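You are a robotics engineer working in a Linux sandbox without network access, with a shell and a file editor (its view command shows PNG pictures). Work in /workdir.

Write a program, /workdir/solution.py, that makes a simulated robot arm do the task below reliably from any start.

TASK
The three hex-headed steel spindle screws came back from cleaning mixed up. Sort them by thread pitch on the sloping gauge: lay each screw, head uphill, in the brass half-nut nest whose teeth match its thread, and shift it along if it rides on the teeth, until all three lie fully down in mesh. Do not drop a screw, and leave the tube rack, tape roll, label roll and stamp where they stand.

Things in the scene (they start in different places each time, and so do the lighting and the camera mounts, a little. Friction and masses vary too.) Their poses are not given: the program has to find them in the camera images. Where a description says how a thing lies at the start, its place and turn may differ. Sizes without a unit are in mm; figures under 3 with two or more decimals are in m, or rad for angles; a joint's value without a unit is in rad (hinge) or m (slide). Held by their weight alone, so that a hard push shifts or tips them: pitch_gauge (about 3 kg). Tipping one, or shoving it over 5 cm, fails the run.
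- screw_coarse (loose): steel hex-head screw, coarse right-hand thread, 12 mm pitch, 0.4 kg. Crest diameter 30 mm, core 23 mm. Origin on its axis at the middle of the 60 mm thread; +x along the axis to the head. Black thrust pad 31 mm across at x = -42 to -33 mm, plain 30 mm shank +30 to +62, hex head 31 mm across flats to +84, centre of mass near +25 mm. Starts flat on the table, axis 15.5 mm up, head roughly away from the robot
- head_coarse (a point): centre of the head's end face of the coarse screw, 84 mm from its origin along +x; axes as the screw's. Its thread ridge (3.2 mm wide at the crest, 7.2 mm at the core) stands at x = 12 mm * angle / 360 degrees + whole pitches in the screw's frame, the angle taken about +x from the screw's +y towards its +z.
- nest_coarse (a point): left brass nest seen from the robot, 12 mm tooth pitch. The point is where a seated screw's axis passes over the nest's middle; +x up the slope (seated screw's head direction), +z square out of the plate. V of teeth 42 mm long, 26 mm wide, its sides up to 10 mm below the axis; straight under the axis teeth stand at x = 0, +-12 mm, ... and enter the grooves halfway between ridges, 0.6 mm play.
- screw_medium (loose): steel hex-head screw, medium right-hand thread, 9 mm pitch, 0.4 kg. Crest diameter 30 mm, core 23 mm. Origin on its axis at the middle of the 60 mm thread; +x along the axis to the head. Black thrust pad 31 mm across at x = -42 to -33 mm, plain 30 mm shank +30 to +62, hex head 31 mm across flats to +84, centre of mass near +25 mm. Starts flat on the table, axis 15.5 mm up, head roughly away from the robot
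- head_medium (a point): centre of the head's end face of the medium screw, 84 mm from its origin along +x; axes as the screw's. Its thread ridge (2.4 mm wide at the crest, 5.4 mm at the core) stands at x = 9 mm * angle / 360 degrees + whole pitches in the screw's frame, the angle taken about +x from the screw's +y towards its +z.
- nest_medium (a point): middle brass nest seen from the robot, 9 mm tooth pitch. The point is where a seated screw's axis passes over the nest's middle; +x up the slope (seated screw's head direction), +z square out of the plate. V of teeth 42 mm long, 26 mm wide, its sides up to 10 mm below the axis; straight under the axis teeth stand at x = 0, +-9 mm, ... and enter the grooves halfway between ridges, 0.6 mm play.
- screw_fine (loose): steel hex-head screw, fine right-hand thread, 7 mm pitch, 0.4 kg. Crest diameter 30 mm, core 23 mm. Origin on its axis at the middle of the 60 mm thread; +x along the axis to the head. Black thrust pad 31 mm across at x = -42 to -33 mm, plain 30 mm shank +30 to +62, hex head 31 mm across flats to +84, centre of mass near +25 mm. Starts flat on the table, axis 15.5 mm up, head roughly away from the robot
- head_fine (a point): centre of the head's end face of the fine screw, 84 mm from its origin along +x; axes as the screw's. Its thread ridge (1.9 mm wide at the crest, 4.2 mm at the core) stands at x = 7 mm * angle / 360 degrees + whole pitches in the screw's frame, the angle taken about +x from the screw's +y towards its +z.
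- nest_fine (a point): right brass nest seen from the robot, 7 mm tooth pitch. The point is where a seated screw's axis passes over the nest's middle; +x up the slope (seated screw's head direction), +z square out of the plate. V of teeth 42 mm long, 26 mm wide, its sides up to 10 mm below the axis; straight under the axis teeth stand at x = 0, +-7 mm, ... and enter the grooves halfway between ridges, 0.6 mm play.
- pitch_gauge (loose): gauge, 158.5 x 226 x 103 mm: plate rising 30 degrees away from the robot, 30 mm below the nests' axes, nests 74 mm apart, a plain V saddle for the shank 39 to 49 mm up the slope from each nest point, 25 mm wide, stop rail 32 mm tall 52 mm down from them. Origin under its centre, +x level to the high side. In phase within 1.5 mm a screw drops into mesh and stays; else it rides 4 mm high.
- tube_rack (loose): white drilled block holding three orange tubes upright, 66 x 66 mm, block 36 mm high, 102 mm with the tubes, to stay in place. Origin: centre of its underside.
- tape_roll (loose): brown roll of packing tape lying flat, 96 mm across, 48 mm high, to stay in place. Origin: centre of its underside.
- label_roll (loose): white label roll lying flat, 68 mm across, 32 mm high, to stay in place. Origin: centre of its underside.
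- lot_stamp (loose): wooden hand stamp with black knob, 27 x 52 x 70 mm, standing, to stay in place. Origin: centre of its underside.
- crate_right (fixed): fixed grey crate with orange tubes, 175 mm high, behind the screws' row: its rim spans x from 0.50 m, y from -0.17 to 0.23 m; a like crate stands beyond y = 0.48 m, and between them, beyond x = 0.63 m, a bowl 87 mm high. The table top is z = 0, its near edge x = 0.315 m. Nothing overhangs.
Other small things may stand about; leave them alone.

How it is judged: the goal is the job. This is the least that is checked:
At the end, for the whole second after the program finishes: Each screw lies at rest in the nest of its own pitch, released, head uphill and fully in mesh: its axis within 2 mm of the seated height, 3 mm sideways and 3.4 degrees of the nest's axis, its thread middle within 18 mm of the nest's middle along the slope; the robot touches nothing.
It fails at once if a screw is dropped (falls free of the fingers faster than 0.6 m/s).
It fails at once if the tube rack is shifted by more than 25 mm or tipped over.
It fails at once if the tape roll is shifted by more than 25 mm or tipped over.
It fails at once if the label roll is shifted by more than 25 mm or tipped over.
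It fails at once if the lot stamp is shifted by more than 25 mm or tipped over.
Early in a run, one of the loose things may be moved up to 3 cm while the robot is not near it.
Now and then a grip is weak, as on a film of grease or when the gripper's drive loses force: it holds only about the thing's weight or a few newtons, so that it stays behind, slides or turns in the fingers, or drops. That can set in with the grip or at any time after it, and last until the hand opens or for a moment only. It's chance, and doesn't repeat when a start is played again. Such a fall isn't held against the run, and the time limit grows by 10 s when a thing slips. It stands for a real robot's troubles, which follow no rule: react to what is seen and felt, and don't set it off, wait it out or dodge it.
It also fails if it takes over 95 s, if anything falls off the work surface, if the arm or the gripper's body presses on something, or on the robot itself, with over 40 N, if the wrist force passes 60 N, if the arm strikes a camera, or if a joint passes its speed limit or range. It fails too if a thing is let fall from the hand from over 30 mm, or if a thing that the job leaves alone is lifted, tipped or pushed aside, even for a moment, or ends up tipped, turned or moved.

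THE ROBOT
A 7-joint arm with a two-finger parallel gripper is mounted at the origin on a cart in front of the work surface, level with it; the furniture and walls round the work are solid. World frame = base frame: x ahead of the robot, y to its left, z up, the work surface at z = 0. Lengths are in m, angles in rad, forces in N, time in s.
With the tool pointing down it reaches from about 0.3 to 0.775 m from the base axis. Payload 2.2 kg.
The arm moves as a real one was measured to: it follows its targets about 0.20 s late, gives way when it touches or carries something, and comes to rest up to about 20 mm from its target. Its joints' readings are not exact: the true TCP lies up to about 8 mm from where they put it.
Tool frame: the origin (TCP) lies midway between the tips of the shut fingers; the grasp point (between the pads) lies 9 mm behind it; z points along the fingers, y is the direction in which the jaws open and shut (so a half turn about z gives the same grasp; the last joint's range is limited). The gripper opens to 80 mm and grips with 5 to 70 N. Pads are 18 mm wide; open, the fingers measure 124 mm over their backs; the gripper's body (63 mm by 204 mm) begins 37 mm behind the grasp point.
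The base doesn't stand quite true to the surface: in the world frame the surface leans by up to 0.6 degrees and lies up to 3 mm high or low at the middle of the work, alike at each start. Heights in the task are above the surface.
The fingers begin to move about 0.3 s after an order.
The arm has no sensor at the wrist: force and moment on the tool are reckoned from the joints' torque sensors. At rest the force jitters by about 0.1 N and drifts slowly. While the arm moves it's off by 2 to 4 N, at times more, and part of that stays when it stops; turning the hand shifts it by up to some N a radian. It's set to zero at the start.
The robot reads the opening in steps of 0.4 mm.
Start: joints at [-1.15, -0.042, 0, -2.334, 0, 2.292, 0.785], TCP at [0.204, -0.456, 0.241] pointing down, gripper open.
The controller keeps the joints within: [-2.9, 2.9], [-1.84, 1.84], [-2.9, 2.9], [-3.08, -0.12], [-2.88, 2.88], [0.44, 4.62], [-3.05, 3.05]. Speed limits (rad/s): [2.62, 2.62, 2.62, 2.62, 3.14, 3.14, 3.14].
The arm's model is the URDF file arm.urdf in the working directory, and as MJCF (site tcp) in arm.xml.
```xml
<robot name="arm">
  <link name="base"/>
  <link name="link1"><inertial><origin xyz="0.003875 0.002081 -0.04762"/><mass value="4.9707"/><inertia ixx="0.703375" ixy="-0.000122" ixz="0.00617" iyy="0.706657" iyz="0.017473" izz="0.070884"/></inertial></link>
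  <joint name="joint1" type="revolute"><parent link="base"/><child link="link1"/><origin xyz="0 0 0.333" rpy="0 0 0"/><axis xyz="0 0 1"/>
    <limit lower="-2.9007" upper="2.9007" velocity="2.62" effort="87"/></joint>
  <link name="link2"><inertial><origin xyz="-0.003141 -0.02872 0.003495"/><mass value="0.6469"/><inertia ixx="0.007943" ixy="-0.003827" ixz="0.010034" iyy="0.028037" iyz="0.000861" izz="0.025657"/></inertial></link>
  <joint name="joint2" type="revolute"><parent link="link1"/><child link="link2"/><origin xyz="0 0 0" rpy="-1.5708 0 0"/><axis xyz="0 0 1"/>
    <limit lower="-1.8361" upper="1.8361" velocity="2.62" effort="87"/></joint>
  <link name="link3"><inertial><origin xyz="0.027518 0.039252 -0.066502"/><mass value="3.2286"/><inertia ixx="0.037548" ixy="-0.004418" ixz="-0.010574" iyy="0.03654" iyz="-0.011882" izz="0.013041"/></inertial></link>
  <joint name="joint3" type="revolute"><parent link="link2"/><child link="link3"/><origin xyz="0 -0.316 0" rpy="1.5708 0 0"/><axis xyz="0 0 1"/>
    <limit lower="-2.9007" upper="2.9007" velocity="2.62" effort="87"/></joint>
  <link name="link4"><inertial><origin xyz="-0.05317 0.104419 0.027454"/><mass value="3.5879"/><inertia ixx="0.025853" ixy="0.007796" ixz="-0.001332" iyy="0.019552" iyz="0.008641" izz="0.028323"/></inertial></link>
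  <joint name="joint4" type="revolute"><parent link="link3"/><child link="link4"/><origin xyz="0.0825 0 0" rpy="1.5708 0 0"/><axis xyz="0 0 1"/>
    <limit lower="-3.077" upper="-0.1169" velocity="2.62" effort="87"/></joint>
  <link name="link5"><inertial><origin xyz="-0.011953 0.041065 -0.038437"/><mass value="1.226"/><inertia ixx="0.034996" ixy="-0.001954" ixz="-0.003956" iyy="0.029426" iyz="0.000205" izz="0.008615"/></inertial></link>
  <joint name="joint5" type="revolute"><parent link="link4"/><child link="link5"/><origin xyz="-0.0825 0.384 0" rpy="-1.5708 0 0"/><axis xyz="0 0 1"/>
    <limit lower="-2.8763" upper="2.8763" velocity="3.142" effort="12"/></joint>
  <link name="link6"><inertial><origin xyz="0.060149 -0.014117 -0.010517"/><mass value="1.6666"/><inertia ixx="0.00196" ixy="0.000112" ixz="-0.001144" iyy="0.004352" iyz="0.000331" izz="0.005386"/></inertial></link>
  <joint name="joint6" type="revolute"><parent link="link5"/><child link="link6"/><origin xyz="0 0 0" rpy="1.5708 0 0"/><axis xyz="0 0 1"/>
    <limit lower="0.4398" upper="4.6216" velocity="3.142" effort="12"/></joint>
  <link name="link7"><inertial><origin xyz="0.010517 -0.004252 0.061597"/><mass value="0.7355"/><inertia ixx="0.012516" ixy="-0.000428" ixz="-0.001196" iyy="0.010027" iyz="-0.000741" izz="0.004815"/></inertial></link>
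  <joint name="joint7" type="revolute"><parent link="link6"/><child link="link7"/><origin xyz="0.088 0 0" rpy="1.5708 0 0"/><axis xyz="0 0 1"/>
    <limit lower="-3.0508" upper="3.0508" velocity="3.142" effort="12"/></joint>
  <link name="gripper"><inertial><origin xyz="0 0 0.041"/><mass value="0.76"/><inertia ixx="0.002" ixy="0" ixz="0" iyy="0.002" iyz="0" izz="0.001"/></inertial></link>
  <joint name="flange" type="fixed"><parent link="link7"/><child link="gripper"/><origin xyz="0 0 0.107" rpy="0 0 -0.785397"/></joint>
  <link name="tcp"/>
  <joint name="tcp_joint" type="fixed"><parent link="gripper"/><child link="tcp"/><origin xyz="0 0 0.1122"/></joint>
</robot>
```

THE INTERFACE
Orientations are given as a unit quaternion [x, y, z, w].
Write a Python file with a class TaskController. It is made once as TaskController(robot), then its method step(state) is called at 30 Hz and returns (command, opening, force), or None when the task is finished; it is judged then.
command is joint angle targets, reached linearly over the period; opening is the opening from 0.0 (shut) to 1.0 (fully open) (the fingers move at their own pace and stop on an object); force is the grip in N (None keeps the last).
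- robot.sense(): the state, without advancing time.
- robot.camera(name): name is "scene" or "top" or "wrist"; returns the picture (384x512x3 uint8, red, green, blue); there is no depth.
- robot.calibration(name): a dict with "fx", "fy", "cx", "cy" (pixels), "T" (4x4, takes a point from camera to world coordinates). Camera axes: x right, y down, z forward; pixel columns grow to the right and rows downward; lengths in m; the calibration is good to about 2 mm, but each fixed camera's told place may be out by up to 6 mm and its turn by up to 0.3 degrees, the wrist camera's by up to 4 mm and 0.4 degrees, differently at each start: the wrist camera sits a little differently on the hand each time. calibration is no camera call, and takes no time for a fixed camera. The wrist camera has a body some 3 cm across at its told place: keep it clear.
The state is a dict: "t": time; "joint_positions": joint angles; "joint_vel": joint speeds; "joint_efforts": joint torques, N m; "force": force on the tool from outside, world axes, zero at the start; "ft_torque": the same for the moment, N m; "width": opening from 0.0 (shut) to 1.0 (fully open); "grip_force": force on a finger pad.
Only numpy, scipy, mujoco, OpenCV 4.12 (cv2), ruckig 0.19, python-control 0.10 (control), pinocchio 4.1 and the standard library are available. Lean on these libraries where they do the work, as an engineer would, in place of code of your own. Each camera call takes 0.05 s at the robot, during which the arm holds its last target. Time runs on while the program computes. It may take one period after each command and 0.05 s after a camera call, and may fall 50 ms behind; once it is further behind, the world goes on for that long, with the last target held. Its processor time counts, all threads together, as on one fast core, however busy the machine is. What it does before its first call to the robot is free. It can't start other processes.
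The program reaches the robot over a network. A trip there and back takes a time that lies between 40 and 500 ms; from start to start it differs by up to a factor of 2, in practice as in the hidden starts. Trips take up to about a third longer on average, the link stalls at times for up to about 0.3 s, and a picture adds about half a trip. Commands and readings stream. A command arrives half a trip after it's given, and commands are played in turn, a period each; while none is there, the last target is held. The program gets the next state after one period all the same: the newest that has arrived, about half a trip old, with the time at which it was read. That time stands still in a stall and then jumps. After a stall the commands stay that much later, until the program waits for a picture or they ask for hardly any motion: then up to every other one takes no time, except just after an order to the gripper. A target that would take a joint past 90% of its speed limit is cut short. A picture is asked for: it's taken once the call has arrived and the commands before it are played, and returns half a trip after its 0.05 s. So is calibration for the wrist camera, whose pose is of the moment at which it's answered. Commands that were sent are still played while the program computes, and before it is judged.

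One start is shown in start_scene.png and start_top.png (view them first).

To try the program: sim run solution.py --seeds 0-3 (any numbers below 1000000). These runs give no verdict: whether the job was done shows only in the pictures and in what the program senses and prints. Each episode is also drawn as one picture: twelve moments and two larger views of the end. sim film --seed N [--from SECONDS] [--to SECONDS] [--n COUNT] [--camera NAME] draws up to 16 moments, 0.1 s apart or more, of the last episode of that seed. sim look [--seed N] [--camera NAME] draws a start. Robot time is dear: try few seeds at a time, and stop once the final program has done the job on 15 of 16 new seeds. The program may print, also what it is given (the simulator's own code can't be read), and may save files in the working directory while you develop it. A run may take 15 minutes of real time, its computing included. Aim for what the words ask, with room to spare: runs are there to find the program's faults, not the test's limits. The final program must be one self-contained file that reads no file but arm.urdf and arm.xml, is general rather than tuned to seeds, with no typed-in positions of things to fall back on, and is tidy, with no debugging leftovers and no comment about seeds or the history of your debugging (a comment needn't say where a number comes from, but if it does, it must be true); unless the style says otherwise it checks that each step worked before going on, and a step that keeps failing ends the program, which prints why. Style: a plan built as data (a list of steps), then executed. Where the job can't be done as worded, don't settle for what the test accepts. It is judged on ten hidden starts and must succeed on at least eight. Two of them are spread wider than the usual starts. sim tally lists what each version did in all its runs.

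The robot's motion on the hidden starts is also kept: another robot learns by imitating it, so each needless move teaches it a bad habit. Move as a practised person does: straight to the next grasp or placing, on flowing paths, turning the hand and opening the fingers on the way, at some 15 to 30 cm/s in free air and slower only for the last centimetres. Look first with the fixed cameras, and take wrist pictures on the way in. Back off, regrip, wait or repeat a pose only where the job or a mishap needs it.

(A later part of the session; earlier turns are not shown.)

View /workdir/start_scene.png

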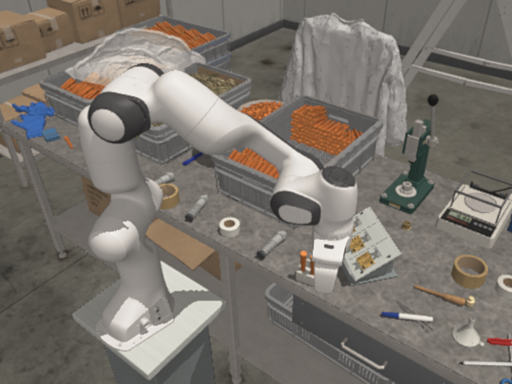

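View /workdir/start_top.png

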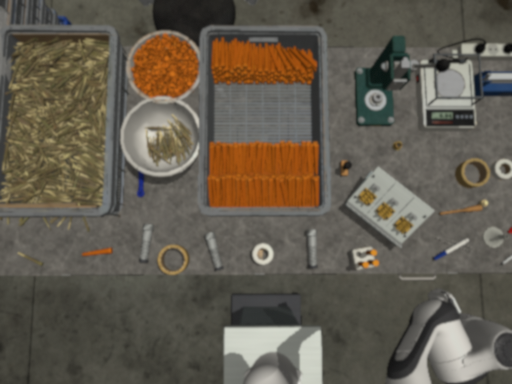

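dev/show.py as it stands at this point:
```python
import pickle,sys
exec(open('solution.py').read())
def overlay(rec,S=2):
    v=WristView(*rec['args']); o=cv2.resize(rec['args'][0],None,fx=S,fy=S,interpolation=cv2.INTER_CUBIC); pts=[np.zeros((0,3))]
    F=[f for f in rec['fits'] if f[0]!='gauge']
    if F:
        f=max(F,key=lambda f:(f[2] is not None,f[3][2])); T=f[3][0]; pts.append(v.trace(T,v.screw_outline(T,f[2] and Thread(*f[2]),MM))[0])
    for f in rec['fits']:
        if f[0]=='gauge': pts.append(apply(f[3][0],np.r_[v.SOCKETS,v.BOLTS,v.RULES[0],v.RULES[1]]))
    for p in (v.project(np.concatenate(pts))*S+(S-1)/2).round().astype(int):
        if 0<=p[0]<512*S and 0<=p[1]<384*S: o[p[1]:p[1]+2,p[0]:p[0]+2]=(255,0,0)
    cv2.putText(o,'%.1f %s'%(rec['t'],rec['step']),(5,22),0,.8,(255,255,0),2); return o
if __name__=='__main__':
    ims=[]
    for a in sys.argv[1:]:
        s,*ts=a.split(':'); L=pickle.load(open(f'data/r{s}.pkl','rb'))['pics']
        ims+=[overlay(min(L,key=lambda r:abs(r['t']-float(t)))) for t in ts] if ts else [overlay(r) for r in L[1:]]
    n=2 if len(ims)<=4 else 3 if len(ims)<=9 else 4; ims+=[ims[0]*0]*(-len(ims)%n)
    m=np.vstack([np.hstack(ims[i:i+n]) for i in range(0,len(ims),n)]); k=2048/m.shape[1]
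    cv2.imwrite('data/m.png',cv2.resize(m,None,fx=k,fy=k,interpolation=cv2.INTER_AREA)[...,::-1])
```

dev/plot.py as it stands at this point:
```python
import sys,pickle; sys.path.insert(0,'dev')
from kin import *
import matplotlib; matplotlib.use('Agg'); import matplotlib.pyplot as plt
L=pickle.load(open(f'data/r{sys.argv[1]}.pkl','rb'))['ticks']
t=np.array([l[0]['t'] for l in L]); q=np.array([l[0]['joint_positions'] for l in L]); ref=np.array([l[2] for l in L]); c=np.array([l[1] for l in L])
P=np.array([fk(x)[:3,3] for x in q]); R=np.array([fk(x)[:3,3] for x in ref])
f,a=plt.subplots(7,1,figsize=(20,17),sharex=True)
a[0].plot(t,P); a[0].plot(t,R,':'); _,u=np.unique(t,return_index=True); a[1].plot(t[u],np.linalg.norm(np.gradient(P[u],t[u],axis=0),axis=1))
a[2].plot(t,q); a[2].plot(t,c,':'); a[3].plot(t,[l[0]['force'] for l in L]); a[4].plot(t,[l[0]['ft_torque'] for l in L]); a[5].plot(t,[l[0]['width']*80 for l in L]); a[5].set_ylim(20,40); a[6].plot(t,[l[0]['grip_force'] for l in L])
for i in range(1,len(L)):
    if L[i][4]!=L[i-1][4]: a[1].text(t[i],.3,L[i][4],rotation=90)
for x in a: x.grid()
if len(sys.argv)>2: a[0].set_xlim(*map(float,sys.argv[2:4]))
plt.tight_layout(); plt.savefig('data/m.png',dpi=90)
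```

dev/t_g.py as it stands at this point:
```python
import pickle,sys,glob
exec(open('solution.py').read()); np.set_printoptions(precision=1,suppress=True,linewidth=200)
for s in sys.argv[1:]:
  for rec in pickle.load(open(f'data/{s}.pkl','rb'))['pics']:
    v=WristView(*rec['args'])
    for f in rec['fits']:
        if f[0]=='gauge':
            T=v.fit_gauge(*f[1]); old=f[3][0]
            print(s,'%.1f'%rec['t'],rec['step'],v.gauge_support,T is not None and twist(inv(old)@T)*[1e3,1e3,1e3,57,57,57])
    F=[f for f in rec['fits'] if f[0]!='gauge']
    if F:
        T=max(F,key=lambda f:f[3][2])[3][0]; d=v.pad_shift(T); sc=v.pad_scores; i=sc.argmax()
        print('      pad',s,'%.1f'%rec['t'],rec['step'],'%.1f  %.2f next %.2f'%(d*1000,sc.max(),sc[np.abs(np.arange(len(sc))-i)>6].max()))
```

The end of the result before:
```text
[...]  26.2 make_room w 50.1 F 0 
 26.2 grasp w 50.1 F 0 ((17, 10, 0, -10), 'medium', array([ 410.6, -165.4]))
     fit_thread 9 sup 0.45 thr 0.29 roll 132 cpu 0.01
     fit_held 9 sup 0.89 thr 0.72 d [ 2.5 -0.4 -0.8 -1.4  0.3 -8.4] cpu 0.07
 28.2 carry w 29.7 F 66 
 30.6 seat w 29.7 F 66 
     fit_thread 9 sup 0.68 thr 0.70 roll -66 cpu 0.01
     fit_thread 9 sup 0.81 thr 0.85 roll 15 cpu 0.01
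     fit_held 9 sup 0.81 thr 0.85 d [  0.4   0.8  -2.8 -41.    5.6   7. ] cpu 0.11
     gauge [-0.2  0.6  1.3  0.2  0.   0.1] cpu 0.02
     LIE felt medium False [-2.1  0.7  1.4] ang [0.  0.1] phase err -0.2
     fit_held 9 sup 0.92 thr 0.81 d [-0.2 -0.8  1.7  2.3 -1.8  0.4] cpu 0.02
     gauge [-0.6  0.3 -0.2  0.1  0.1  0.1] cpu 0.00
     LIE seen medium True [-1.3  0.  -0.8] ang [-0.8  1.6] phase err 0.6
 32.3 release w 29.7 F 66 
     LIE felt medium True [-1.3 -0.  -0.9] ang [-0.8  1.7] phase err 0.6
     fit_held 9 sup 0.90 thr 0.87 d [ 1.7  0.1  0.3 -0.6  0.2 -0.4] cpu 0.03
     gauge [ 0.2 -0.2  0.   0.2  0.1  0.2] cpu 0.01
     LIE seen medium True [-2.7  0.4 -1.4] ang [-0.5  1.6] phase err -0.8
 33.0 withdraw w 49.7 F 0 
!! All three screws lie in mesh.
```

```bash
cd /workdir && for i in 1 2 3 4; do cp data/r$i.pkl data/v4_$i.pkl; done; python3 dev/show.py 2:16.5:22.5 1:20.7:24.7:40.3:54.5 3:38.6 4:30.8 2:5.6
```

View /workdir/data/m.png

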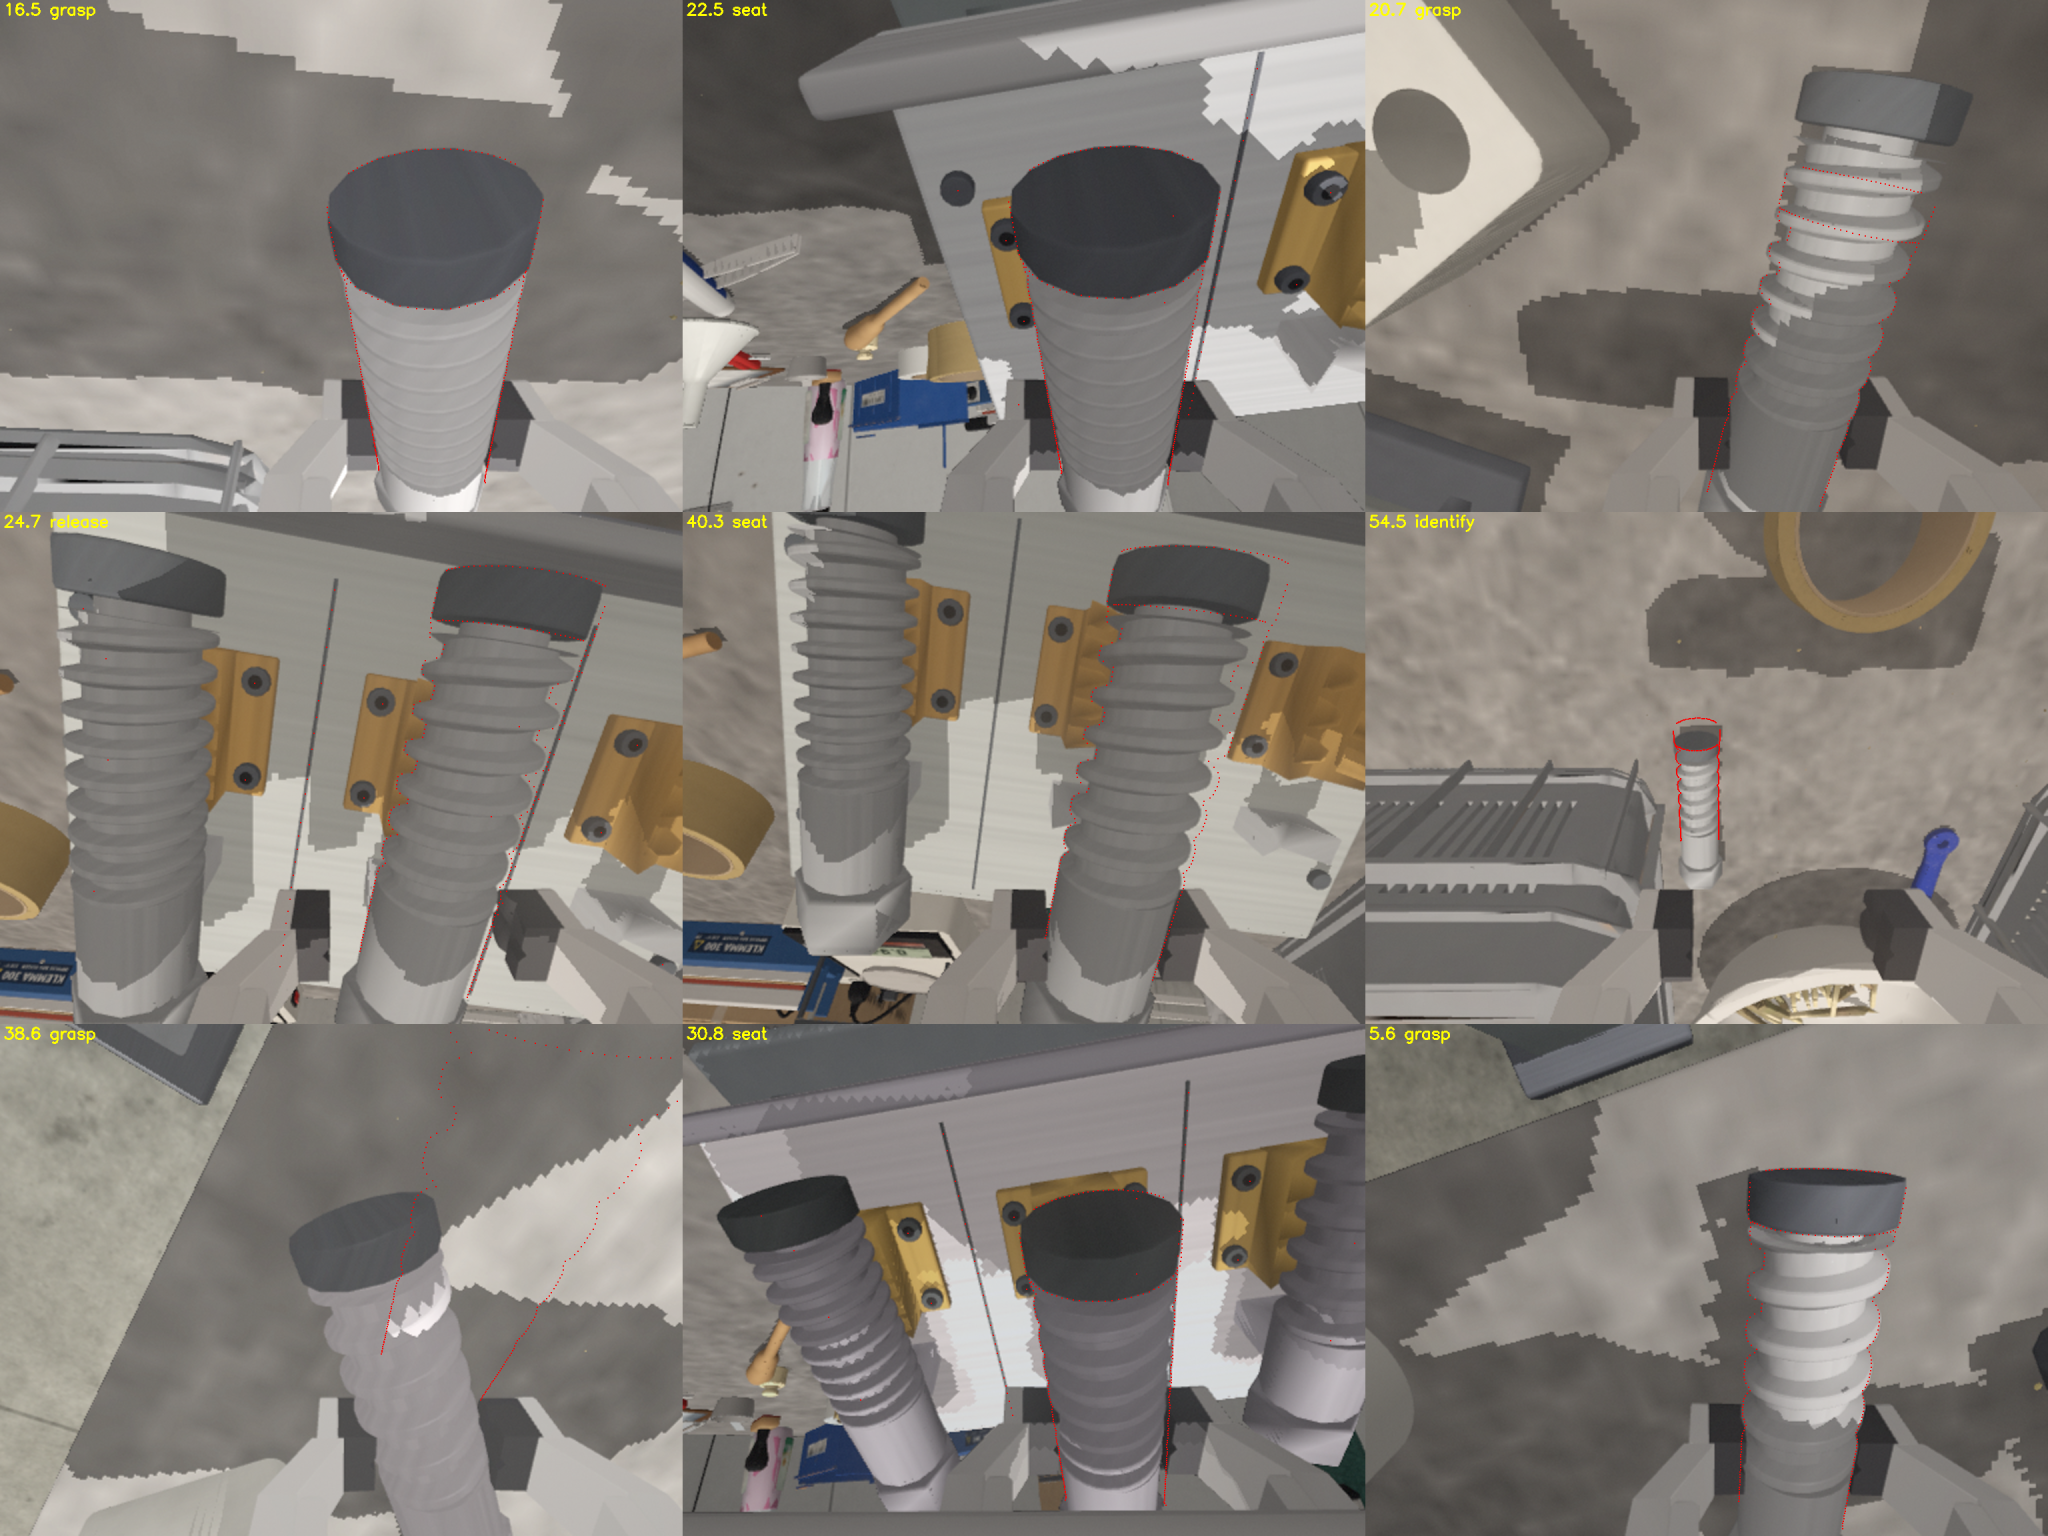

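```bash
cd /workdir && cat > dev/t_h.py <<'E'
import pickle,sys
exec(open('solution.py').read()); np.set_printoptions(precision=1,suppress=True,linewidth=200)
arm=Arm()
for s in sys.argv[1:]:
  L=pickle.load(open(f'data/{s}.pkl','rb'))
  print(s,'mount',L['pics'][1]['args'][3][:3,3]*1000, rotvec(L['pics'][1]['args'][3])/DEG)
  for rec in L['pics']:
    F=[f for f in rec['fits'] if f[0]!='gauge']
    if rec['step'] in('identify','grasp'):
        f=max(F,key=lambda f:f[3][2]) if rec['step']=='identify' else [f for f in F if f[0]=='fit_held'][-1]
        T=f[3][0]; tool=rec['args'][2]; H=inv(tool)@T; al=apply(inv(H),np.array([0,0,-.008]))[0]
        st=min(L['ticks'],key=lambda k:abs(k[0]['t']-rec['t']))[0]
        print('  %5.1f %-8s'%(rec['t'],rec['step']),'screw',T[:3,3]*1000,'pitch %.1f'%(T[2,0]/DEG),'tool',tool[:3,3]*1000,'lean %.0f'%(np.arcsin(tool[:3,2]@upright(T)[:3,0])/DEG),'sup %.2f'%f[3][1],'axis in hand',apply(H,np.array([al,0,0]))*1000,'F',st['force'])
E
python3 dev/t_h.py old_r0 v4_1 v4_2 v4_3 v4_4; python3 dev/plot.py 2 19 26 2>/dev/null
```

View /workdir/pics/film_31_2.png

```text
old_r0 mount [ 78.8 -25.3 -90.8] [-16.5 -16.5  88.9]
    4.1 identify screw [418.  129.5  16.8] pitch 0.9 tool [429.4 133.1  67.3] lean -1 sup 0.73 axis in hand [-1.2 -3.4 50.3] F [ 2.1 -9.3 -0.3]
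    5.8 grasp    screw [412.9 129.7  18. ] pitch 2.6 tool [445.4 129.4   9.5] lean -2 sup 0.67 axis in hand [  0.1   0.2 -10. ] F [ 2.2 -8.9  1. ]
    8.1 identify screw [400.1 129.5  16.8] pitch 1.6 tool [438.  130.1  70.9] lean 1 sup 0.96 axis in hand [ 1.1 -1.  53. ] F [ 2.  -9.  -0.8]
    9.7 grasp    screw [398.7 129.8  17.6] pitch 1.5 tool [427.5 129.1   9.9] lean 0 sup 0.83 axis in hand [-0.   0.3 -8.4] F [ 2.9 -8.7  0.6]
   19.7 identify screw [418.9 455.5  19.3] pitch 0.7 tool [439.2 461.4  67.6] lean -1 sup 0.89 axis in hand [-0.7 -5.  48. ] F [ 4.  -7.5  0.6]
   21.4 grasp    screw [415.5 455.6  20.1] pitch 4.5 tool [446.2 456.3  12. ] lean -4 sup 0.73 axis in hand [  0.2  -0.2 -10.5] F [ 1.3 -7.9  0.9]
   30.4 identify screw [ 464.1 -188.    12.7] pitch 1.6 tool [ 448.  -166.   144.5] lean 10 sup 0.98 axis in hand [ 23.    6.7 130.5] F [ 1.2 -9.5  0.3]
   36.6 identify screw [ 385.8 -169.    15.3] pitch 0.9 tool [ 416.1 -170.8   64.5] lean -1 sup 0.97 axis in hand [-0.9 -7.1 48.8] F [ 0.9 -9.  -0. ]
   39.1 identify screw [ 390.6 -165.1   14.8] pitch 1.5 tool [ 401.3 -173.7   68.1] lean -1 sup 1.00 axis in hand [-0.7  5.  52.9] F [ 0.8 -8.4  0. ]
   40.9 grasp    screw [ 389.5 -164.4   15.7] pitch 1.3 tool [ 428.3 -177.1    7.3] lean 0 sup 0.95 axis in hand [-0.   0.4 -9.3] F [ 1.2 -7.9  0.2]
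v4_1 mount [ 78.1 -21.2 -91.3] [-16.5 -16.5  88.9]
    4.5 identify screw [403.2 196.7  16.5] pitch 1.2 tool [418.1 209.   67. ] lean -1 sup 0.90 axis in hand [ -1.3 -10.5  49.2] F [-4.7  0.5  0. ]
    6.3 grasp    screw [401.4 197.   18.8] pitch 2.0 tool [429.3 209.4   9.8] lean 9 sup 0.82 axis in hand [ -0.4   0.2 -10.2] F [-5.9  0.6  1.1]
   19.1 identify screw [ 400.6 -180.    14.4] pitch -1.1 tool [ 416.7 -171.2   67.2] lean 3 sup 0.87 axis in hand [ 4.7 -3.2 53.7] F [-4.6  0.8  0.8]
   20.7 grasp    screw [ 417.7 -181.    15.5] pitch 3.8 tool [ 439.7 -183.8    5.9] lean -4 sup 0.56 axis in hand [  0.2  -0.  -11.2] F [-4.5  1.9  0.6]
   44.6 identify screw [392.4 -93.   15.8] pitch 0.8 tool [416.9 -99.9  67.8] lean -1 sup 0.94 axis in hand [-1.3  2.9 51.6] F [-4.4  2.3 -1.3]
   46.2 grasp    screw [391.7 -92.4  15.8] pitch 1.1 tool [419.9 -97.3   7.8] lean -0 sup 0.89 axis in hand [ 0.   0.2 -8.6] F [-6.7  2.7  0.6]
   54.5 identify screw [535.8 244.9  17.4] pitch -0.2 tool [476.1 271.3 174.8] lean 10 sup 0.68 axis in hand [ 28.8 -27.4 154.6] F [-6.   2.6 -0.4]
   61.1 identify screw [516.2 366.6  17.8] pitch 1.5 tool [535.3 359.4  69.8] lean -2 sup 0.94 axis in hand [-1.7 -0.1 51.4] F [-6.5  4.8  0. ]
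   62.6 grasp    screw [514.4 367.7  18.4] pitch 1.5 tool [541.4 357.2  10.6] lean 0 sup 0.95 axis in hand [-0.   0.2 -8.5] F [-5.5  4.4  1. ]
v4_2 mount [ 79.9 -24.2 -91.9] [-16.5 -16.5  88.9]
    4.0 identify screw [396.6 170.2  14.5] pitch 0.7 tool [419.2 167.9  67.3] lean -1 sup 0.83 axis in hand [-0.7 -4.5 52.5] F [-2.6 -0.5  1.6]
    5.6 grasp    screw [395.2 171.2  15.8] pitch 0.7 tool [422.8 161.8   7.1] lean 0 sup 0.74 axis in hand [ 0.   0.9 -9. ] F [-3.3 -0.8  1.2]
   14.5 identify screw [458.3 253.1  14.3] pitch 1.4 tool [462.5 262.3 115.7] lean 8 sup 0.93 axis in hand [ 15.2  -7.5 100. ] F [-2.3 -0.9  0.1]
   16.5 grasp    screw [454.  253.1  19.8] pitch 2.6 tool [487.4 260.5   8.1] lean 17 sup 0.84 axis in hand [ -1.6  -0.2 -13.3] F [-2.1 -0.8  0.2]
v4_3 mount [ 76.4 -24.  -90.4] [-16.5 -16.5  88.9]
    5.0 identify screw [402.  458.6  19.1] pitch 2.0 tool [406.1 466.7  67.6] lean -2 sup 0.96 axis in hand [-1.8 -3.8 48.1] F [-0.8 -1.2 -1.1]
    6.6 grasp    screw [401.2 457.8  19.7] pitch 2.1 tool [415.7 469.2  12. ] lean -0 sup 0.86 axis in hand [-0.   0.3 -8.4] F [ 0.3 -0.5  0.9]
   14.2 identify screw [403.7 459.8  19.1] pitch 2.0 tool [409.9 467.9  67.6] lean -2 sup 0.96 axis in hand [-2.  -2.4 48.1] F [-0.1 -1.8 -1.2]
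   15.9 grasp    screw [402.8 459.   19.7] pitch 2.1 tool [417.5 470.3  12. ] lean -0 sup 0.87 axis in hand [-0.   0.3 -8.4] F [ 1.8 -1.9 -0.5]
   25.6 identify screw [413.9 204.1  17. ] pitch 1.8 tool [423.  199.   90.7] lean 8 sup 0.98 axis in hand [11.1  0.8 73.1] F [-0.1 -3.3 -0.9]
   27.6 grasp    screw [411.6 204.1  18.9] pitch 2.0 tool [439.4 217.9  10.5] lean 10 sup 0.85 axis in hand [-0.3  0.1 -9.6] F [-2.  -2.9 -0.6]
   36.5 identify screw [ 391.2 -151.8   14.9] pitch 1.7 tool [ 390.1 -156.9   67. ] lean -2 sup 0.99 axis in hand [-1.8  4.7 52. ] F [-2.1 -2.4 -0.8]
   38.6 grasp    screw [ 392.8 -147.8   14.8] pitch -1.1 tool [ 406.6 -162.7    8.1] lean 3 sup 0.11 axis in hand [-0.  -2.2 -6.6] F [-1.9 -3.3  0.1]
   40.5 identify screw [ 389.1 -152.9   14.8] pitch 1.5 tool [ 398.7 -163.9   67.4] lean 2 sup 0.98 axis in hand [ 1.  -3.6 52. ] F [-1.9 -2.8 -2.9]
   42.5 grasp    screw [ 388.7 -151.5   16.3] pitch 2.2 tool [ 395.5 -157.9    6.7] lean -1 sup 0.89 axis in hand [ 0.1  0.2 -9.9] F [-2.3 -2.5 -0.7]
v4_4 mount [ 76.2 -23.9 -95. ] [-16.5 -16.5  88.9]
    4.2 identify screw [394.7 187.5  16.2] pitch 1.1 tool [409.2 181.8  67.2] lean -1 sup 0.89 axis in hand [-1.2  0.7 50.7] F [3.7 5.1 1. ]
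    5.9 grasp    screw [393.1 188.3  16.6] pitch 0.9 tool [420.6 178.6   9. ] lean 0 sup 0.81 axis in hand [ 0.   0.5 -8. ] F [3.5 4.7 1.4]
   16.0 identify screw [387.6 457.2  18.4] pitch 1.6 tool [402.7 467.   67.3] lean -2 sup 0.94 axis in hand [-1.6 -4.4 49.2] F [2.8 4.7 0.8]
   17.6 grasp    screw [385.4 457.3  19.2] pitch 1.5 tool [415.4 456.5  11.5] lean 0 sup 0.87 axis in hand [-0.   0.5 -8.6] F [2.5 5.4 1.5]
   26.2 identify screw [ 410.6 -165.4   15.8] pitch 2.2 tool [ 412.3 -166.3   90.9] lean 8 sup 0.89 axis in hand [11.2  0.4 74.2] F [ 4.6  5.3 -0.1]
   28.2 grasp    screw [ 409.7 -164.1   16.3] pitch 2.0 tool [ 428.6 -174.     8.9] lean 10 sup 0.89 axis in hand [-0.   0.  -8.3] F [3.9 4.4 1. ]
```

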